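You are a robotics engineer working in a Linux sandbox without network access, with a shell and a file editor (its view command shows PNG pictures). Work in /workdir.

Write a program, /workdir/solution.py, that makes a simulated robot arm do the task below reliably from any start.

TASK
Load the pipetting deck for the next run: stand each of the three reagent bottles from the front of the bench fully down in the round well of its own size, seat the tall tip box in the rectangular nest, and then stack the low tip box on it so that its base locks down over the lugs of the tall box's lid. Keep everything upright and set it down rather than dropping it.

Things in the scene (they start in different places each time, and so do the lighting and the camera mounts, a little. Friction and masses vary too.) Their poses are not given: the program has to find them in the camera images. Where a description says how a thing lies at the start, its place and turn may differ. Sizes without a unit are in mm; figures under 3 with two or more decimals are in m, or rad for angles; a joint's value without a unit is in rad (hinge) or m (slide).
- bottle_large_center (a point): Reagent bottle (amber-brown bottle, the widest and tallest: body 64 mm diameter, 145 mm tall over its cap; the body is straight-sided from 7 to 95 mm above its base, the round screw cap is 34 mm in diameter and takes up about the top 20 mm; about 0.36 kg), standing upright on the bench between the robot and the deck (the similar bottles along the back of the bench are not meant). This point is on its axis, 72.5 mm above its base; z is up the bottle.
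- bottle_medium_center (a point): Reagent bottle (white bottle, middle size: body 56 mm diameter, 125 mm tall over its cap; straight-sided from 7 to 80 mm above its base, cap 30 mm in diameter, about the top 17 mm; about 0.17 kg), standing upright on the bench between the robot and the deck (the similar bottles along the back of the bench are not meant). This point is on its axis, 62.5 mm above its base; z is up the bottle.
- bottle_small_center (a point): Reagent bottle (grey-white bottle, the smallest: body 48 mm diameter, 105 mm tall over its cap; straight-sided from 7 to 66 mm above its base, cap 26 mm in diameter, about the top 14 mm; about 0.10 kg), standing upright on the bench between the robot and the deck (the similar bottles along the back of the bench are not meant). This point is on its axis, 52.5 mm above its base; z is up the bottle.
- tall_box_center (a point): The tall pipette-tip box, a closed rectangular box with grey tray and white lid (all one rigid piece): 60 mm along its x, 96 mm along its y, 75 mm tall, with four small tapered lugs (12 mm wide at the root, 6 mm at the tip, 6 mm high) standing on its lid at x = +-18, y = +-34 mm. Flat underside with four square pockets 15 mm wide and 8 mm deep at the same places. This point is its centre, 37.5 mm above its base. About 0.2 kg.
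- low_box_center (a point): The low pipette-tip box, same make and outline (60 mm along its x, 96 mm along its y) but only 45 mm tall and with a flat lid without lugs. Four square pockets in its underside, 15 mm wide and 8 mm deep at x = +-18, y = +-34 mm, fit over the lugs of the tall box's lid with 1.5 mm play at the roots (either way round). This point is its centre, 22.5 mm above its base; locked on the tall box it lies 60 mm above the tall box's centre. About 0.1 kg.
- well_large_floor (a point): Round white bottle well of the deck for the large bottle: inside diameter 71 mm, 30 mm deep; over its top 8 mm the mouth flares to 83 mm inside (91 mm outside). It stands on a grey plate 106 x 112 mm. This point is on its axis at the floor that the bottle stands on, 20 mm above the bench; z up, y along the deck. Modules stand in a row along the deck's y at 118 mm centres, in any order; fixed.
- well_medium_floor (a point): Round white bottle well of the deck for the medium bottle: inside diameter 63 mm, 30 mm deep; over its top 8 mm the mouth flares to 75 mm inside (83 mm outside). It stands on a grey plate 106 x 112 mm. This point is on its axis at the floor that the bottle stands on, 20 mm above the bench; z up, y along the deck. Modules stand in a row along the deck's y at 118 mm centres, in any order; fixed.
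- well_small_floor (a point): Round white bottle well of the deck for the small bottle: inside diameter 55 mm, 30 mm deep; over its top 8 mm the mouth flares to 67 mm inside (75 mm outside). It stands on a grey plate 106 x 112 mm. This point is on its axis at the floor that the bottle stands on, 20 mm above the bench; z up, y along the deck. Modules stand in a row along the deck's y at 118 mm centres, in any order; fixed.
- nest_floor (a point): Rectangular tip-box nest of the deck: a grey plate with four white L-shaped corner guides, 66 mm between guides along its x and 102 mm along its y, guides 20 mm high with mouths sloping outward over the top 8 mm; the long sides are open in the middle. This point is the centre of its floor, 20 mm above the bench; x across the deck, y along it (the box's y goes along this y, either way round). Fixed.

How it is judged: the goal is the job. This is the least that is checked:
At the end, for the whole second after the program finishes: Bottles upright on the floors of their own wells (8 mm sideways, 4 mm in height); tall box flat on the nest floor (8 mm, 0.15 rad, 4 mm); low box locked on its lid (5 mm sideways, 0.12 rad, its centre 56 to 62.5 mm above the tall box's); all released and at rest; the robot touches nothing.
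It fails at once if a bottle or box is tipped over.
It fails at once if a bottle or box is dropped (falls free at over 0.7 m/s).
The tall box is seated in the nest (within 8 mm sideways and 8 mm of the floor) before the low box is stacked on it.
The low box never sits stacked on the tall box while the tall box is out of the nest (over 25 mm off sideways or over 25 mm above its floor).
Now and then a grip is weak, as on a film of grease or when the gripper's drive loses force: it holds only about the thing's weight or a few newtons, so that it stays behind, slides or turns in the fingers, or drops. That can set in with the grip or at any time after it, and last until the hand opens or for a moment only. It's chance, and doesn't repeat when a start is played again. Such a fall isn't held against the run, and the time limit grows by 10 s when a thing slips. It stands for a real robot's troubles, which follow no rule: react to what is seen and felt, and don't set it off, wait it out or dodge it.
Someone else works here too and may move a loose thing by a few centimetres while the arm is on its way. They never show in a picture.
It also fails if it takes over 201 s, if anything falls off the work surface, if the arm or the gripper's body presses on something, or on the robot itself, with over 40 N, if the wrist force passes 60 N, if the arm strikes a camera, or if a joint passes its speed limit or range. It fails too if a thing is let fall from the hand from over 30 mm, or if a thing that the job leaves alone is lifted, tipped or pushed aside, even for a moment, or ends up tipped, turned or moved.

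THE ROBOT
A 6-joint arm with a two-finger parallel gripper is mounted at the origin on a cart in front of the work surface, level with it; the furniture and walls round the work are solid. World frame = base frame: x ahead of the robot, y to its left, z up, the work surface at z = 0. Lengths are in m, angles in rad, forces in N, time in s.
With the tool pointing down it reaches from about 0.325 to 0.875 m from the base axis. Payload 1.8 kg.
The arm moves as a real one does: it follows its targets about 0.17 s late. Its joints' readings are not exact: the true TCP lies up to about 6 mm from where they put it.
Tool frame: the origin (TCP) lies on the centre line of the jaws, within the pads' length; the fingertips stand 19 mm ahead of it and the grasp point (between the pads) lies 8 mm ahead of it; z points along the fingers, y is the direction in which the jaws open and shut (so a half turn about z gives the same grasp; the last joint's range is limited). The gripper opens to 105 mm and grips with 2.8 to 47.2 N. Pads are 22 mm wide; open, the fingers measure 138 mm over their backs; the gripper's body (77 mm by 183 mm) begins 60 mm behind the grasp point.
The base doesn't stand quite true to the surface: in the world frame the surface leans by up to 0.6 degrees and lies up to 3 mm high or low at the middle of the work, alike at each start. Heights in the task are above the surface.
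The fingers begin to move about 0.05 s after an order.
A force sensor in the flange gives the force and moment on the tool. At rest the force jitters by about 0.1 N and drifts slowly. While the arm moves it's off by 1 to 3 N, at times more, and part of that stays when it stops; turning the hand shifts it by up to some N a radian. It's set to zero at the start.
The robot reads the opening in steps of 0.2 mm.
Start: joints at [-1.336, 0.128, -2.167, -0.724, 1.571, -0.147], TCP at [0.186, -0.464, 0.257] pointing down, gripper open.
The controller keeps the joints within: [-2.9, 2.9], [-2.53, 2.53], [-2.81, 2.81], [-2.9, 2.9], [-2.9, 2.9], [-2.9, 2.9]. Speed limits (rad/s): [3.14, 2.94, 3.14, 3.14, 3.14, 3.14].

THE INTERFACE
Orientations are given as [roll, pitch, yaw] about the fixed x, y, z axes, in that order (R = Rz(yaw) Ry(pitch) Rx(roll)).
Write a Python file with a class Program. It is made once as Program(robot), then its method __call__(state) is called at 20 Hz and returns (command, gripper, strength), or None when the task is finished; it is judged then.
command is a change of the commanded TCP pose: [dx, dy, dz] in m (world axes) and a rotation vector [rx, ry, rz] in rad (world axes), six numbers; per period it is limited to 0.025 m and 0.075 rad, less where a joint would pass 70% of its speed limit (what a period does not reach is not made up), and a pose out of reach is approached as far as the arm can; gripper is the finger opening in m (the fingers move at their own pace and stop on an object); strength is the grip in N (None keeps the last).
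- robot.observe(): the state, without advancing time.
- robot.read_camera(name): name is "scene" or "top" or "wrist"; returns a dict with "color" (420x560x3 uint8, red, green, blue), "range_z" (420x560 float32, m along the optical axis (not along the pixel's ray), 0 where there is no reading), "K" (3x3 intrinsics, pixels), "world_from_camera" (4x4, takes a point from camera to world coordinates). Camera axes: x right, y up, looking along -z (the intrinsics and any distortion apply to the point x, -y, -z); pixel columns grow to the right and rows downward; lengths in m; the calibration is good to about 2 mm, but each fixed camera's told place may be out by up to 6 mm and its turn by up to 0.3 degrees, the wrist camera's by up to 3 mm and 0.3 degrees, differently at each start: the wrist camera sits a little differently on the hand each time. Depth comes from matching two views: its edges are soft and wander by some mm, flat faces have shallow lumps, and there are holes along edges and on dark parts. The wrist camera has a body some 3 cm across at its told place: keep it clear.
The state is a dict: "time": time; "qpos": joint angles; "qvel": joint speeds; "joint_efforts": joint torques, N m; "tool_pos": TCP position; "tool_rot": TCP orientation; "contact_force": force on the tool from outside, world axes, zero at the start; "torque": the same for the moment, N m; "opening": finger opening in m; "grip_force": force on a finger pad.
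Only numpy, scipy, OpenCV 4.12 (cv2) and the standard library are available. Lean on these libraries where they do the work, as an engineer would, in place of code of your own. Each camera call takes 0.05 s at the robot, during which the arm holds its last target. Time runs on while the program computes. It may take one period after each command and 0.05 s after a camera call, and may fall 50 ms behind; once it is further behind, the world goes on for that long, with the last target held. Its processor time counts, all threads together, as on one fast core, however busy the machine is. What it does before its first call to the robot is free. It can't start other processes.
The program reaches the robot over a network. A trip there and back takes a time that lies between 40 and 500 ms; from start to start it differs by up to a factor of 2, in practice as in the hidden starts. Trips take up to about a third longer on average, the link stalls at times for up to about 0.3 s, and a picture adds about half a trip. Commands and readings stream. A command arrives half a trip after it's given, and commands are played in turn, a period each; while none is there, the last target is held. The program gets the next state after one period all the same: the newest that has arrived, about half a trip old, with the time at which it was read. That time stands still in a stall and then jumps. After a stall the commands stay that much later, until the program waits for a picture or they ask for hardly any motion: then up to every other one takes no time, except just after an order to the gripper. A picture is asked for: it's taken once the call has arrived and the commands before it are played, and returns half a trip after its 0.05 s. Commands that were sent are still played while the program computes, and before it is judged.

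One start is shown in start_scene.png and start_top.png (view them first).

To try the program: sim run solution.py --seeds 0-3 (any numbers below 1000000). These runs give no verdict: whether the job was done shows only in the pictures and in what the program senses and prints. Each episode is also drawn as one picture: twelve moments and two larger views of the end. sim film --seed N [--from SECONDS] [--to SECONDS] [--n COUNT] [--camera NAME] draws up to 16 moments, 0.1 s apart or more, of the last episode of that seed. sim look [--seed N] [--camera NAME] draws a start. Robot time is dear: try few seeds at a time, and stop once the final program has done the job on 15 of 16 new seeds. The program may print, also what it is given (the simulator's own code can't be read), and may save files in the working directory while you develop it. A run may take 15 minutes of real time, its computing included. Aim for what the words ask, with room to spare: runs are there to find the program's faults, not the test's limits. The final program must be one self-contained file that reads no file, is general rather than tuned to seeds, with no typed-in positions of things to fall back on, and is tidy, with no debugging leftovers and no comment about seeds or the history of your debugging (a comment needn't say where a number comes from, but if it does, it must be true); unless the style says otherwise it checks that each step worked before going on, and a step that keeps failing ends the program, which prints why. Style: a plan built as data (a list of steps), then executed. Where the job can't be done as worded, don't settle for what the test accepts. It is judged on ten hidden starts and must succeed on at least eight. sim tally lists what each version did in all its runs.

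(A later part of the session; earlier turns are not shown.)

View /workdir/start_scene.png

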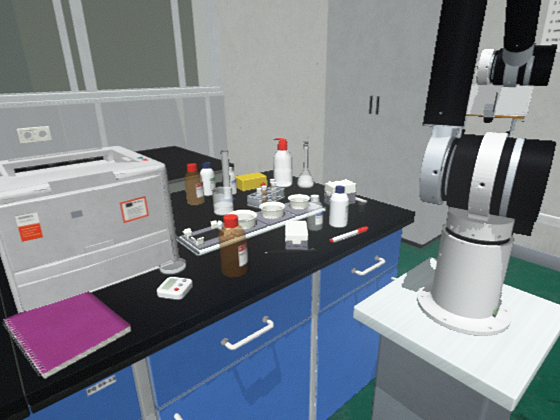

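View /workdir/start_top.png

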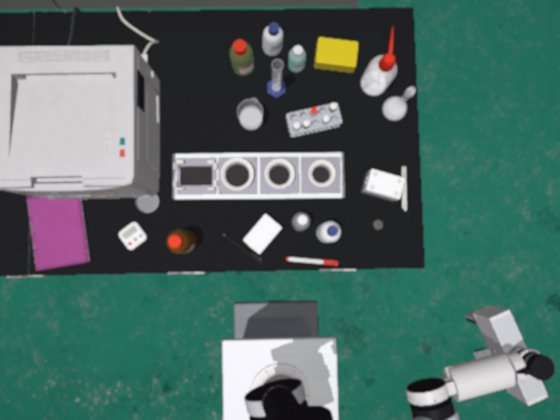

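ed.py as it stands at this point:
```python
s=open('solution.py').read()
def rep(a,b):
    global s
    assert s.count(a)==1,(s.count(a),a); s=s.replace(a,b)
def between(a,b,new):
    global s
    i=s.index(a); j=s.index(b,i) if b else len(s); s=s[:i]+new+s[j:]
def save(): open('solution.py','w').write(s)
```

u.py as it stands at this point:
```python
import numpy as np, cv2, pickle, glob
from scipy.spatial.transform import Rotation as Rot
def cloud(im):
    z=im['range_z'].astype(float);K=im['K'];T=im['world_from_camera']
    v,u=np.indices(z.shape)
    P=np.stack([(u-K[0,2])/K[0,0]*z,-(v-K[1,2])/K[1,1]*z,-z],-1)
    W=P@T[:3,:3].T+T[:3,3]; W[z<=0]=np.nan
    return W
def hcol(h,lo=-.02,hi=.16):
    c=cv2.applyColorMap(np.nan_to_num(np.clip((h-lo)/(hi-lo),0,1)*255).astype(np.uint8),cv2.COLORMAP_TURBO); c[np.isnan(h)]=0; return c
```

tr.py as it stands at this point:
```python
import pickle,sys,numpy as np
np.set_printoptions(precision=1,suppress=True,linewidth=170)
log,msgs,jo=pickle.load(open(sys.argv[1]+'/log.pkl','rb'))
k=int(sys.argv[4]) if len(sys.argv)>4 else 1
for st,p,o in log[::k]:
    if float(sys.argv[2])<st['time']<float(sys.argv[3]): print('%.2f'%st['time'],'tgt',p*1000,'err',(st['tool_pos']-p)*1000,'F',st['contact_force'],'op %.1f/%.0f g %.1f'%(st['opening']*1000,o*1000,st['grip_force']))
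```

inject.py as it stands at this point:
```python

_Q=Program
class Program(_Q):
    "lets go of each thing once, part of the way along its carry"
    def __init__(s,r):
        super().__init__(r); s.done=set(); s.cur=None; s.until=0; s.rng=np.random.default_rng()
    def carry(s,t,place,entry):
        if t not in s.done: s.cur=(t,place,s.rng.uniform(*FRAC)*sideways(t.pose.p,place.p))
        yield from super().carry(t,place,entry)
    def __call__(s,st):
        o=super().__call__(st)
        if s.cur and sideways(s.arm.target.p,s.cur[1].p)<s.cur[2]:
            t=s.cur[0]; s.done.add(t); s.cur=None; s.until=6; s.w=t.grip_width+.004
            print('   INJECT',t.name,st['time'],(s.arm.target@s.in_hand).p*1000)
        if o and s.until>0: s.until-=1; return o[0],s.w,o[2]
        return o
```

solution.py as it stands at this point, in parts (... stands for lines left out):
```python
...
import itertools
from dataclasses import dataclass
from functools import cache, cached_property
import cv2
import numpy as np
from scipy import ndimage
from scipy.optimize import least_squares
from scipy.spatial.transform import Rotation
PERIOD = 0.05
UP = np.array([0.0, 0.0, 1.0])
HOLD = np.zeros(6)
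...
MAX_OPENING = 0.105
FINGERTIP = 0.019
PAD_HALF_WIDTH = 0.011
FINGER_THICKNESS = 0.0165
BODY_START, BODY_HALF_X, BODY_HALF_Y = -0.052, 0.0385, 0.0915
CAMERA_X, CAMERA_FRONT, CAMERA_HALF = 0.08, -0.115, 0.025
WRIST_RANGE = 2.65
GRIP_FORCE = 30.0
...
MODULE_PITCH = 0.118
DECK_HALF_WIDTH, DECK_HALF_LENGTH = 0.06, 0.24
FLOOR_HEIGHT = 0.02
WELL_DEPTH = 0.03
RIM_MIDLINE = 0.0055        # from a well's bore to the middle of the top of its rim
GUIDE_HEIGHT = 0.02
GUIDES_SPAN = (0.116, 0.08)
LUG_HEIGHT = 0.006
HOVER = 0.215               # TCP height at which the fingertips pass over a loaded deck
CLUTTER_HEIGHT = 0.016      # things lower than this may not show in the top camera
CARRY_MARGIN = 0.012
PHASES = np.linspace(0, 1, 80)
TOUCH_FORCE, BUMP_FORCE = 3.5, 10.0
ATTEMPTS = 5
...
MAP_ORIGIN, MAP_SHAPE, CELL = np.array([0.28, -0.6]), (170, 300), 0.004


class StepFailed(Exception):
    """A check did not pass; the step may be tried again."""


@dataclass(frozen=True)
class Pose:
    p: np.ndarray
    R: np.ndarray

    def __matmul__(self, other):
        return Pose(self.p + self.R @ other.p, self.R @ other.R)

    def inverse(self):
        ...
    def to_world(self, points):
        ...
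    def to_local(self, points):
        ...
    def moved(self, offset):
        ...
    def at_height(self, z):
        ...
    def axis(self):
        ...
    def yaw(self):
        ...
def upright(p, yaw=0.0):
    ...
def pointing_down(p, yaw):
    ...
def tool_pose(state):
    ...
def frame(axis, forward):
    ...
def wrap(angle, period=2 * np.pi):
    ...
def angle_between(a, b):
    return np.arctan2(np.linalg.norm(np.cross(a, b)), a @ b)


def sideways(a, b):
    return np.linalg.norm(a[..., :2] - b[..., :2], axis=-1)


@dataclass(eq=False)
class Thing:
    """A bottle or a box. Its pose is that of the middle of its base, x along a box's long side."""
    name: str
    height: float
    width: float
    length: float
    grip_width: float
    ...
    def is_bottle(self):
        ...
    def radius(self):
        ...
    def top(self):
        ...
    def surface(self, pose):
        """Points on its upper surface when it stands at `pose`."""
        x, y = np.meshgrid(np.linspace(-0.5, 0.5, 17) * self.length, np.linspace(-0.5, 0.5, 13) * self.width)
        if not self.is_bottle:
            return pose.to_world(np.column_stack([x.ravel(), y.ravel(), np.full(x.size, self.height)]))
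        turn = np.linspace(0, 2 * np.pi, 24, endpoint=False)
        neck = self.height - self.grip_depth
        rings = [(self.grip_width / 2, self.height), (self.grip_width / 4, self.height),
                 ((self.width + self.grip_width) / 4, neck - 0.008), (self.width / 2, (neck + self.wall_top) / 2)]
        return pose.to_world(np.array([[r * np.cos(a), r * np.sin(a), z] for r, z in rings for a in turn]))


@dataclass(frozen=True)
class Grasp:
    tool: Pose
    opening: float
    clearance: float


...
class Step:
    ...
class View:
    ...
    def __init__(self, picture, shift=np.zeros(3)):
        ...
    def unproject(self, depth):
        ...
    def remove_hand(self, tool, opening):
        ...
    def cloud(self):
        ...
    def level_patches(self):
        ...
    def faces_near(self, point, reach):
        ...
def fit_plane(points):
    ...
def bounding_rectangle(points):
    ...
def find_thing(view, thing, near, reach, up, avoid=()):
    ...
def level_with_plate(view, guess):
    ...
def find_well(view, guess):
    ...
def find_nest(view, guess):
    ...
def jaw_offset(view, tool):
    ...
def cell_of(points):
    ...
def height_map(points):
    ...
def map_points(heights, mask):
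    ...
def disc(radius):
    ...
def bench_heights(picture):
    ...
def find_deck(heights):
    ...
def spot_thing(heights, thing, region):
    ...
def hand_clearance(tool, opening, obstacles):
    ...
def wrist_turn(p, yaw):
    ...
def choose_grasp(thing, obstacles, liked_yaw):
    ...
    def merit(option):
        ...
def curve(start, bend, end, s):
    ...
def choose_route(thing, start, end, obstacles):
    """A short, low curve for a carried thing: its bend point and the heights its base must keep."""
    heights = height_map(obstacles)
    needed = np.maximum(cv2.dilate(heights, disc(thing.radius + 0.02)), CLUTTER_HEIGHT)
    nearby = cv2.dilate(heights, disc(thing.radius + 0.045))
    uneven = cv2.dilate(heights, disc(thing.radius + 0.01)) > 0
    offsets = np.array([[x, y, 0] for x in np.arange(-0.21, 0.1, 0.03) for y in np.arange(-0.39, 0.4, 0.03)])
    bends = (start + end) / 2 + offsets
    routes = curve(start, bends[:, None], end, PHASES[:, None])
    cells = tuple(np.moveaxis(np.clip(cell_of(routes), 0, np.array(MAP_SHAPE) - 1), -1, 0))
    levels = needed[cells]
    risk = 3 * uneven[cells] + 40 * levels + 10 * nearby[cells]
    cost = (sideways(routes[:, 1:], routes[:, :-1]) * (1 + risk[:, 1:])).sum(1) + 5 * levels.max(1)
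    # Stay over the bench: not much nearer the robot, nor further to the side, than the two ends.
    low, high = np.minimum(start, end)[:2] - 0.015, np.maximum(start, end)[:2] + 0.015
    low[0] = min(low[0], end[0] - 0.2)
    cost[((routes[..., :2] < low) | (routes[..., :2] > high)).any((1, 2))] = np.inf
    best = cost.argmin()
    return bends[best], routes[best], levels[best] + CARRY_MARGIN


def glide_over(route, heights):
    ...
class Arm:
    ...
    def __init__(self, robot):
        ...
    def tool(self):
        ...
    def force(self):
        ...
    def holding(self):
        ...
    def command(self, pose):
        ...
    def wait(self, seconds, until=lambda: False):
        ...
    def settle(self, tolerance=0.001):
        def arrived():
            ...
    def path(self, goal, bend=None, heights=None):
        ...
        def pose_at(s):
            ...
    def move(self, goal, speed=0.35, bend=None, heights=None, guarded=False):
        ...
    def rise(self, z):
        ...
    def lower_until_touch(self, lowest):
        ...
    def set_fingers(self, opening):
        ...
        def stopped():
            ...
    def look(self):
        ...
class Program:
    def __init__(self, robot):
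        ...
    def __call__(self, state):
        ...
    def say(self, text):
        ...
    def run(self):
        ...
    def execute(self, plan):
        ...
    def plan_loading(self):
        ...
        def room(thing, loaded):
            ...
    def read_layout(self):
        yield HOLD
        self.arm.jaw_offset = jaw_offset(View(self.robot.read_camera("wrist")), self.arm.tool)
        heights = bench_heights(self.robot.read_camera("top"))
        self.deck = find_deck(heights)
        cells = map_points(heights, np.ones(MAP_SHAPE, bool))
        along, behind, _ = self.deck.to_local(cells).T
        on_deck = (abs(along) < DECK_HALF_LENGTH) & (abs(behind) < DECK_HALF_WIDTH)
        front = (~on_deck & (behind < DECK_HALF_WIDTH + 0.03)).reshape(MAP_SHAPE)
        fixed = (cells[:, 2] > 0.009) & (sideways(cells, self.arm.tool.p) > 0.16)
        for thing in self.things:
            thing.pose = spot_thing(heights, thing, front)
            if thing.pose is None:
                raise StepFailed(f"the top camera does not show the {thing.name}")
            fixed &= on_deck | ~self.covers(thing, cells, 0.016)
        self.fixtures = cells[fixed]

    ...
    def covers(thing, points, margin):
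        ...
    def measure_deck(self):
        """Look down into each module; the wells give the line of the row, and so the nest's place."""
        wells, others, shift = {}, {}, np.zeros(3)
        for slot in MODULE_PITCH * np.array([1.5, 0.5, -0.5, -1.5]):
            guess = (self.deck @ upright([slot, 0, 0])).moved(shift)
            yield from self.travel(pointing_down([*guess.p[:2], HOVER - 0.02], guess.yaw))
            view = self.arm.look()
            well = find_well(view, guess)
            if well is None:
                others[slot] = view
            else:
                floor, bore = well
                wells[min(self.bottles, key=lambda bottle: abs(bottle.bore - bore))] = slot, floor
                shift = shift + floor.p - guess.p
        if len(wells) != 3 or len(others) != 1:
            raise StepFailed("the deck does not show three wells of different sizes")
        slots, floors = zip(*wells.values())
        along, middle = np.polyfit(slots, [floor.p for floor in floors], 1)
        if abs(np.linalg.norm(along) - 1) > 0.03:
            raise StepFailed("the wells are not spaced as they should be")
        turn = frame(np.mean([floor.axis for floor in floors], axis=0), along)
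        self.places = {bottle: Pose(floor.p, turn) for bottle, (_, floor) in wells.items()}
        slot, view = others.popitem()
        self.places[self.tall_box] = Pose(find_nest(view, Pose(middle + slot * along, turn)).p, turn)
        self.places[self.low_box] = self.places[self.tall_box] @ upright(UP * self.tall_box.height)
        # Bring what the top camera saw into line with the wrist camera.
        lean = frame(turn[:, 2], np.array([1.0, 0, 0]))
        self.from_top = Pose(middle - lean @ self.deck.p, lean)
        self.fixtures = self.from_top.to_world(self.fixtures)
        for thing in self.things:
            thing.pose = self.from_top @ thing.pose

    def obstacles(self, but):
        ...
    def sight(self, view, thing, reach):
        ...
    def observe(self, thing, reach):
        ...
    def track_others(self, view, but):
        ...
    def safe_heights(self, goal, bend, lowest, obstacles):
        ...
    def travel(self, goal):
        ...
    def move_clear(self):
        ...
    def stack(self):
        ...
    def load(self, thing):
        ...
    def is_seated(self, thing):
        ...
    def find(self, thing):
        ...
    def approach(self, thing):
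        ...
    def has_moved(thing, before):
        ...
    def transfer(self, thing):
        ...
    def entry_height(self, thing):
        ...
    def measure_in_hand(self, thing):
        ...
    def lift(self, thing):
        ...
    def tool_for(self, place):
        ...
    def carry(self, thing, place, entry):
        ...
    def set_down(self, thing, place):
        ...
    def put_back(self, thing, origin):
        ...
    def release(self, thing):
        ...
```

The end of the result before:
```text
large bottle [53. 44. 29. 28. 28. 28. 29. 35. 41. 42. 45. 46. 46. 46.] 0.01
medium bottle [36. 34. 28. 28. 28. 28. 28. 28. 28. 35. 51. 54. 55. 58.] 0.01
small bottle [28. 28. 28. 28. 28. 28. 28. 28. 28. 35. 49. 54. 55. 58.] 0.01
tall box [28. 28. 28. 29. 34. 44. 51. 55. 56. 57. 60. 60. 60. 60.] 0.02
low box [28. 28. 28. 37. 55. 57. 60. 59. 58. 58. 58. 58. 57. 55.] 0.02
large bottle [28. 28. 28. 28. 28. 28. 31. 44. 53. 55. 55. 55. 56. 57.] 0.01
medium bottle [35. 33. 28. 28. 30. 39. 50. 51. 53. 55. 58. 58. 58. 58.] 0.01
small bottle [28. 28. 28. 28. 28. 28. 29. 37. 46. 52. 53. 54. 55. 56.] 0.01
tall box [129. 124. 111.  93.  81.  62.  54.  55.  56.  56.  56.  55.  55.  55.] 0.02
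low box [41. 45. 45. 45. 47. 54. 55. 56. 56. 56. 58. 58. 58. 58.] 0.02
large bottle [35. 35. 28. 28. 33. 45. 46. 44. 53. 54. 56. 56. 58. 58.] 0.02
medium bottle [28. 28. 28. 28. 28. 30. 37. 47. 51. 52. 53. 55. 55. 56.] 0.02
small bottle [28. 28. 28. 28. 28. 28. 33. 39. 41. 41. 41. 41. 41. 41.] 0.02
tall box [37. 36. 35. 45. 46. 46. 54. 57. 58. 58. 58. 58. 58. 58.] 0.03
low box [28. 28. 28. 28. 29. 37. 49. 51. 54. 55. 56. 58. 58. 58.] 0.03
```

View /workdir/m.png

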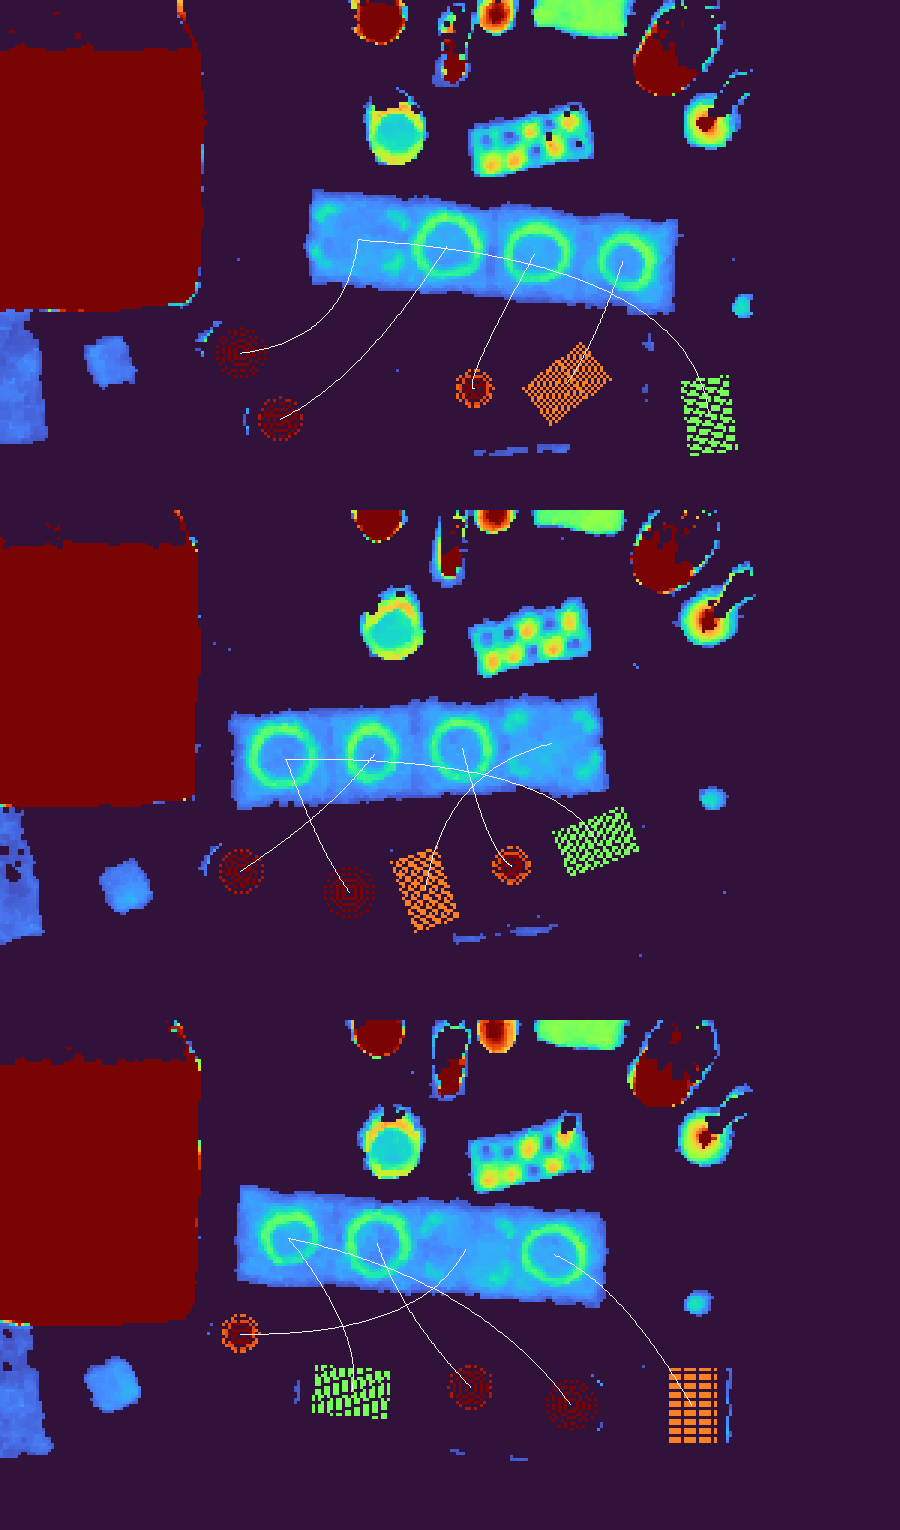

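```bash
cd /workdir; python3 - <<'E'
from ed import *
rep("risk = 3 * uneven[cells] + 40 * levels + 10 * nearby[cells]","risk = 2 * uneven[cells] + 250 * (np.minimum(levels, 0.06) - CLUTTER_HEIGHT) + 20 * nearby[cells]")
rep("+ 5 * levels.max(1)","+ 15 * levels.max(1)")
rep('''        self.fixtures = cells[fixed]
''','''            beside |= self.covers(thing, cells, 0.04)
        # Thin slivers beside a thing are only the smear of its edges.
        solid = ndimage.binary_opening(fixed.reshape(MAP_SHAPE), np.ones((4, 4))).ravel()
        self.fixtures = cells[fixed & (solid | ~beside)]
''')
rep('''        for thing in self.things:
            thing.pose = spot_thing(heights, thing, front)''','''        beside = np.zeros_like(fixed)
        for thing in self.things:
            thing.pose = spot_thing(heights, thing, front)''')
rep('''        self.fixtures = self.from_top.to_world(self.fixtures)
''','''        rims = [self.places[bottle].to_world(ring(bottle.bore / 2 + 0.01, WELL_DEPTH)) for bottle in self.bottles]
        guides = self.places[self.tall_box].to_world(sheet(*GUIDES_SPAN, GUIDE_HEIGHT))
        self.fixtures = np.vstack([self.from_top.to_world(self.fixtures), *rims, guides])
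''')
between("        x, y = np.meshgrid(np.linspace(-0.5","@dataclass(frozen=True)\nclass Grasp",'''        if not self.is_bottle:
            return pose.to_world(sheet(self.length, self.width, self.height))
        neck = self.height - self.grip_depth
        return pose.to_world(np.vstack([
            ring(self.grip_width / 4, self.height), ring(self.grip_width / 2, self.height),
            ring((self.width + self.grip_width) / 4, neck - 0.008), ring(self.width / 2, (neck + self.wall_top) / 2)]))


''')
rep('''@dataclass(eq=False)
class Thing:''','''def ring(radius, z):
    turn = np.linspace(0, 2 * np.pi, 32, endpoint=False)
    return np.column_stack([radius * np.cos(turn), radius * np.sin(turn), np.full_like(turn, z)])


def sheet(length, width, z):
    return np.array([[x * length, y * width, z]
                     for x in np.linspace(-0.5, 0.5, 17) for y in np.linspace(-0.5, 0.5, 13)])


@dataclass(eq=False)
class Thing:''')
save()
E
rm -r d/r_*
(cat solution.py hook.py; echo "FRAC=(.02,.95)"; sed 's/if t not in s.done:/if t not in s.done and not t.is_bottle:/' inject.py) > inj.py;  sim run inj.py --seeds 12-15 | grep -v "hand top"
```

```text
seed 12: stopped at 73.09 s: the force at the wrist passed 60 N (73.09 s, 3.91 s of it while the program computed)
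  peaks (forces smoothed over 0.04 s; joint_speed as a share of its limit): {'wrist_N': 62.86, 'joint_speed': 0.36}
  printed:
       0.0 s  read the layout: done
       9.1 s  measure the deck: done
          seat large bottle [ 0.8  0.2 -0.2] yaw 0.000 tilt 0.000 True
      24.9 s  seat the large bottle: done
          seat medium bottle [1.4 0.6 0.1] yaw 0.000 tilt 0.000 True
      42.5 s  seat the medium bottle: done
          seat small bottle [ 1.4  0.2 -0.2] yaw 0.000 tilt 0.000 True
      60.6 s  seat the small bottle: done
       INJECT tall box 71.5083 [449.2   1.8  28. ]
seed 13: stopped at 81.13 s: the force at the wrist passed 60 N (81.13 s, 4.76 s of it while the program computed)
  peaks (forces smoothed over 0.04 s; joint_speed as a share of its limit): {'wrist_N': 64.33, 'joint_speed': 0.3}; upsets: ['bottle_large was moved 32 mm at 4.2 s']
  printed:
       0.0 s  read the layout: done
      10.6 s  measure the deck: done
          seat large bottle [-0.2 -0.1 -0.3] yaw 0.000 tilt 0.000 True
      31.0 s  seat the large bottle: done
          seat medium bottle [ 0.9  0.4 -0.1] yaw 0.000 tilt 0.000 True
      48.4 s  seat the medium bottle: done
          seat small bottle [ 0.1  0.7 -0.1] yaw 0.000 tilt 0.000 True
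      69.8 s  seat the small bottle: done
       INJECT tall box 80.6917 [ 581.9 -163.1   51.7]
seed 14: ran (95.06 s, 5.53 s of it while the program computed)
  peaks (forces smoothed over 0.04 s; joint_speed as a share of its limit): {'wrist_N': 13.26, 'joint_speed': 0.27}
  printed:
       0.0 s  read the layout: done
      10.3 s  measure the deck: done
          seat large bottle [ 0.7  1.1 -0.4] yaw 0.000 tilt 0.000 True
      27.3 s  seat the large bottle: done
      36.4 s  seat the medium bottle: try 1 failed, it slipped out of the fingers
          seat medium bottle [ 0.4  0.2 -0.2] yaw 0.000 tilt 0.000 True
      52.5 s  seat the medium bottle: done
      62.7 s  seat the small bottle: try 1 failed, it slides in the fingers
          seat small bottle [ 0.3  1.1 -0.2] yaw 0.000 tilt 0.000 True
      78.2 s  seat the small bottle: done
       INJECT tall box 89.8833 [620.2 -16.4  61.9]
      90.4 s  seat the tall box: try 1 failed, it slipped out of the fingers
      92.2 s  seat the tall box: try 2 failed, the wrist camera does not show the tall box standing
      92.6 s  seat the tall box: try 3 failed, the wrist camera does not show the tall box standing
      93.0 s  seat the tall box: try 4 failed, the wrist camera does not show the tall box standing
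      93.4 s  seat the tall box: try 5 failed, the wrist camera does not show the tall box standing
      93.4 s  giving up: could not seat the tall box
    /workdir/d/r_6340_500
seed 15: ran (117.5 s, 5.56 s of it while the program computed)
  peaks (forces smoothed over 0.04 s; joint_speed as a share of its limit): {'wrist_N': 16.13, 'joint_speed': 0.41}
  printed:
       0.0 s  read the layout: done
       9.9 s  measure the deck: done
          seat large bottle [ 1.2  0.5 -0.7] yaw 0.000 tilt 0.000 True
      29.9 s  seat the large bottle: done
          seat medium bottle [-0.4  1.5 -0.5] yaw 0.000 tilt 0.000 True
      50.8 s  seat the medium bottle: done
          seat small bottle [ 0.1  0.5 -0.6] yaw 0.000 tilt 0.000 True
      69.0 s  seat the small bottle: done
       INJECT tall box 81.3917 [472.5  16.1  38.7]
      82.0 s  seat the tall box: try 1 failed, it slipped out of the fingers
          seat tall box [-0.8  1.9 -0.4] yaw 0.007 tilt 0.000 True
     101.3 s  seat the tall box: done
       INJECT low box 111.9167 [550.4 -15.1 109.2]
     112.6 s  stack the low box: try 1 failed, it slipped out of the fingers
     114.5 s  stack the low box: try 2 failed, the wrist camera does not show the low box standing
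     115.0 s  stack the low box: try 3 failed, the wrist camera does not show the low box standing
     115.5 s  stack the low box: try 4 failed, the wrist camera does not show the low box standing
     116.0 s  stack the low box: try 5 failed, there is no room for the hand
     116.0 s  giving up: could not stack the low box
    /workdir/d/r_6220_340
seed 12 drawn, picture: /workdir/pics/film_18_12.png
seed 13 drawn, picture: /workdir/pics/film_18_13.png
seed 14 drawn, picture: /workdir/pics/film_18_14.png
seed 15 drawn, picture: /workdir/pics/film_18_15.png
4 run
```

```bash
cd /workdir; sim film --seed 12 --from 71.5 --to 73.1 --n 12 --camera wrist; sim film --seed 13 --from 80.4 --to 81.13 --n 8 --camera wrist; python3 -c "
from u import *
r=[]
for d in ['6340_500','6220_340']:
    fs=sorted(glob.glob('d/r_'+d+'/0*')); n,im,st=pickle.load(open(fs[-2],'rb')); r.append(np.vstack([im['color'][...,::-1],hcol(cloud(im)[...,2])]))
cv2.imwrite('m.png',np.hstack(r))"; python3 tr.py d/r_6340_500 35 37 2;  python3 tr.py d/r_6340_500 60 63 2
```

View /workdir/m.png

```text
picture: /workdir/pics/part_0_12.png
picture: /workdir/pics/part_1_13.png
35.42 tgt [506.5 -23.3 139. ] err [-0.3 -0.5 -3.5] F [-0.   0.1 -1.6] op 27.5/0 g 30.0
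35.52 tgt [506.5 -23.3 147.8] err [ -0.2  -0.5 -12.2] F [-0.3  0.3 -1.5] op 27.5/0 g 30.0
35.62 tgt [506.5 -23.3 154.8] err [ -0.3  -0.5 -18.7] F [-0.2  0.1 -1.8] op 27.5/0 g 30.0
35.73 tgt [506.5 -23.  155.8] err [ -0.7  -0.8 -16.7] F [-0.4  0.3 -1.9] op 27.5/0 g 30.0
35.83 tgt [506.8 -20.4 155.8] err [-0.5 -3.5 -8.9] F [-0.6  0.8 -1.5] op 27.5/0 g 30.0
35.92 tgt [507.3 -15.2 155.8] err [ 0.  -8.9 -0.4] F [-0.7  0.4 -0.9] op 27.5/0 g 30.0
36.02 tgt [508.1  -7.6 155.8] err [ -0.6 -16.5   2.6] F [ 0.1  0.6 -1.3] op 27.5/0 g 30.0
36.12 tgt [509.3   2.4 155.8] err [ -2.2 -25.4   2.1] F [-0.3 -0.3 -2.2] op 27.5/0 g 30.0
36.23 tgt [510.8  14.5 155.8] err [ -3.2 -32.5   2.3] F [-0.6 -0.4 -1.8] op 27.5/0 g 30.0
36.33 tgt [512.7  28.4 155.8] err [ -4.1 -38.5   2.8] F [ 0.2  0.9 -1.1] op 27.5/0 g 30.0
36.42 tgt [513.9  36.1 156.8] err [ -3.7 -36.    2.8] F [-0.5  0.2  0.8] op 15.1/0 g 0.0
36.52 tgt [513.9  36.1 164.5] err [ -2.1 -23.8  -5.1] F [0.4 0.3 0. ] op 1.8/0 g 0.0
36.62 tgt [513.9  36.1 177.7] err [ -0.8 -10.5 -19.6] F [0.3 1.  0.1] op 0.4/0 g 0.0
36.73 tgt [513.9  36.1 193.1] err [ -0.7  -2.5 -35.7] F [ 0.   0.8 -0.3] op 0.4/0 g 0.0
36.83 tgt [513.9  36.1 206.3] err [ -1.9  -0.4 -47. ] F [-0.1  0.4 -1.1] op 0.4/0 g 0.0
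36.92 tgt [513.9  36.1 214. ] err [ -1.5  -0.2 -43.2] F [-0.9 -0.5 -0.1] op 0.4/0 g 0.0
60.06 tgt [ 477.  -112.1  109.7] err [ 0.  -0.5  0.5] F [-0.1  0.3  0. ] op 41.2/0 g 0.0
60.16 tgt [ 477.  -112.1  109.7] err [ 0.  -0.5  0.5] F [-0.1  0.3 -0.5] op 23.9/0 g 30.1
60.26 tgt [ 477.  -112.1  109.7] err [ 0.  -0.5  0.5] F [-0.1  0.  -0.2] op 23.7/0 g 30.0
60.36 tgt [ 477.  -112.1  111.2] err [ 0.  -0.5 -1. ] F [ 0.1  0.  -0.3] op 24.3/0 g 5.3
60.45 tgt [ 477.  -112.1  114.6] err [ 0.  -0.5 -4.4] F [-0.1  0.1  0.4] op 24.5/0 g 2.8
60.56 tgt [ 477.  -112.1  117.3] err [ 0.  -0.5 -7.1] F [-0.2 -0.1  0. ] op 24.5/0 g 2.7
60.66 tgt [ 477.  -112.1  117.7] err [ 0.  -0.5 -7.5] F [-0.5 -0.1 -0.6] op 24.5/0 g 2.7
60.76 tgt [ 477.  -112.1  117.7] err [-0.9 -0.1 -6.4] F [-0.1  0.1 -0.5] op 24.3/0 g 2.7
60.86 tgt [ 477.  -112.1  117.7] err [-0.9 -0.1 -2.6] F [-0.6 -0.3 -0.1] op 24.1/0 g 2.7
60.96 tgt [ 477.  -112.1  117.7] err [-0.8 -0.1 -0.1] F [ 0.  -0.3 -0.4] op 23.9/0 g 2.7
61.06 tgt [ 477.  -112.1  117.7] err [-0.9 -0.1  0.2] F [-0.  -0.2  0.3] op 23.7/50 g 2.7
61.38 tgt [ 477.  -112.1  117.7] err [-1.3  0.1 -0.2] F [0.6 0.4 0.5] op 23.9/50 g 2.7
61.48 tgt [ 477.  -112.1  117.7] err [-1.4  0.1 -0.2] F [ 0.1 -0.1 -0.4] op 26.9/50 g 0.0
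61.57 tgt [ 477.  -112.1  117.7] err [-1.4  0.1 -0.3] F [ 0.1  0.1 -0.2] op 41.6/50 g 0.0
61.67 tgt [ 477.  -112.1  118.6] err [-0.5 -0.3 -0.6] F [-0.  -0.3  0.2] op 49.0/50 g 0.0
61.77 tgt [ 477.  -112.1  125.3] err [-0.2 -0.4 -7.1] F [-0.3  0.4 -0.1] op 49.8/50 g 0.0
61.88 tgt [ 477.  -112.1  136.6] err [ -0.1  -0.4 -18.1] F [-0.3  0.  -0.2] op 50.0/50 g 0.0
61.97 tgt [ 477.  -112.1  148.8] err [ -0.4  -0.3 -29.4] F [-0.1  0.3  0. ] op 50.0/50 g 0.0
62.08 tgt [ 477.  -112.1  158.2] err [ -0.7  -0.3 -33.4] F [-0.6  0.4 -0.4] op 50.0/50 g 0.0
62.17 tgt [ 477.  -112.1  161.7] err [ -0.4  -0.5 -26.5] F [-0.8 -0.3 -0.4] op 50.0/50 g 0.0
62.27 tgt [ 477.  -112.1  161.7] err [  0.2  -0.7 -14. ] F [-0.1  0.8  0.3] op 50.0/50 g 0.0
62.38 tgt [ 477.  -112.1  161.7] err [ 0.8 -0.9 -3.4] F [-0.5 -0.2  0.8] op 50.0/50 g 0.0
62.48 tgt [ 477.  -112.1  161.7] err [ 0.9 -1.   1.7] F [0.3 0.1 0.4] op 50.0/50 g 0.0
62.58 tgt [ 477.  -112.1  161.7] err [ 0.3 -0.7  1.4] F [-0.3 -0.  -0.5] op 50.0/50 g 0.0
62.67 tgt [ 477.  -112.1  162.6] err [ 0.  -0.6  0.2] F [ 0.  -0.1 -0.2] op 50.0/50 g 0.0
62.77 tgt [ 477.  -112.1  169.5] err [ 0.  -0.6 -6.7] F [-0.1 -0.4 -0.1] op 50.0/50 g 0.0
62.88 tgt [ 477.  -112.1  181.4] err [  0.   -0.6 -18.7] F [ 0.3  0.  -0.1] op 50.0/50 g 0.0
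62.98 tgt [ 477.  -112.1  195.2] err [ -0.6  -0.4 -32.8] F [ 0.3 -0.1 -0.7] op 50.0/50 g 0.0
```

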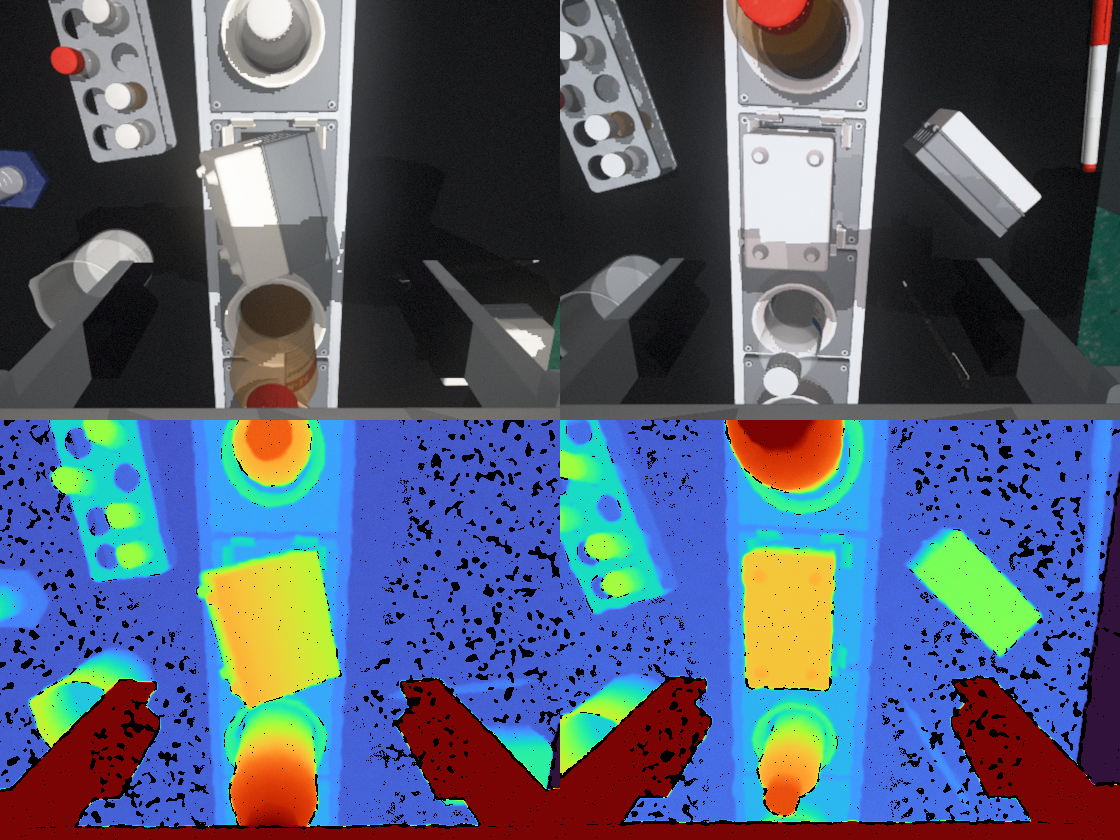

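View /workdir/pics/part_0_12.png

View /workdir/pics/part_1_13.png

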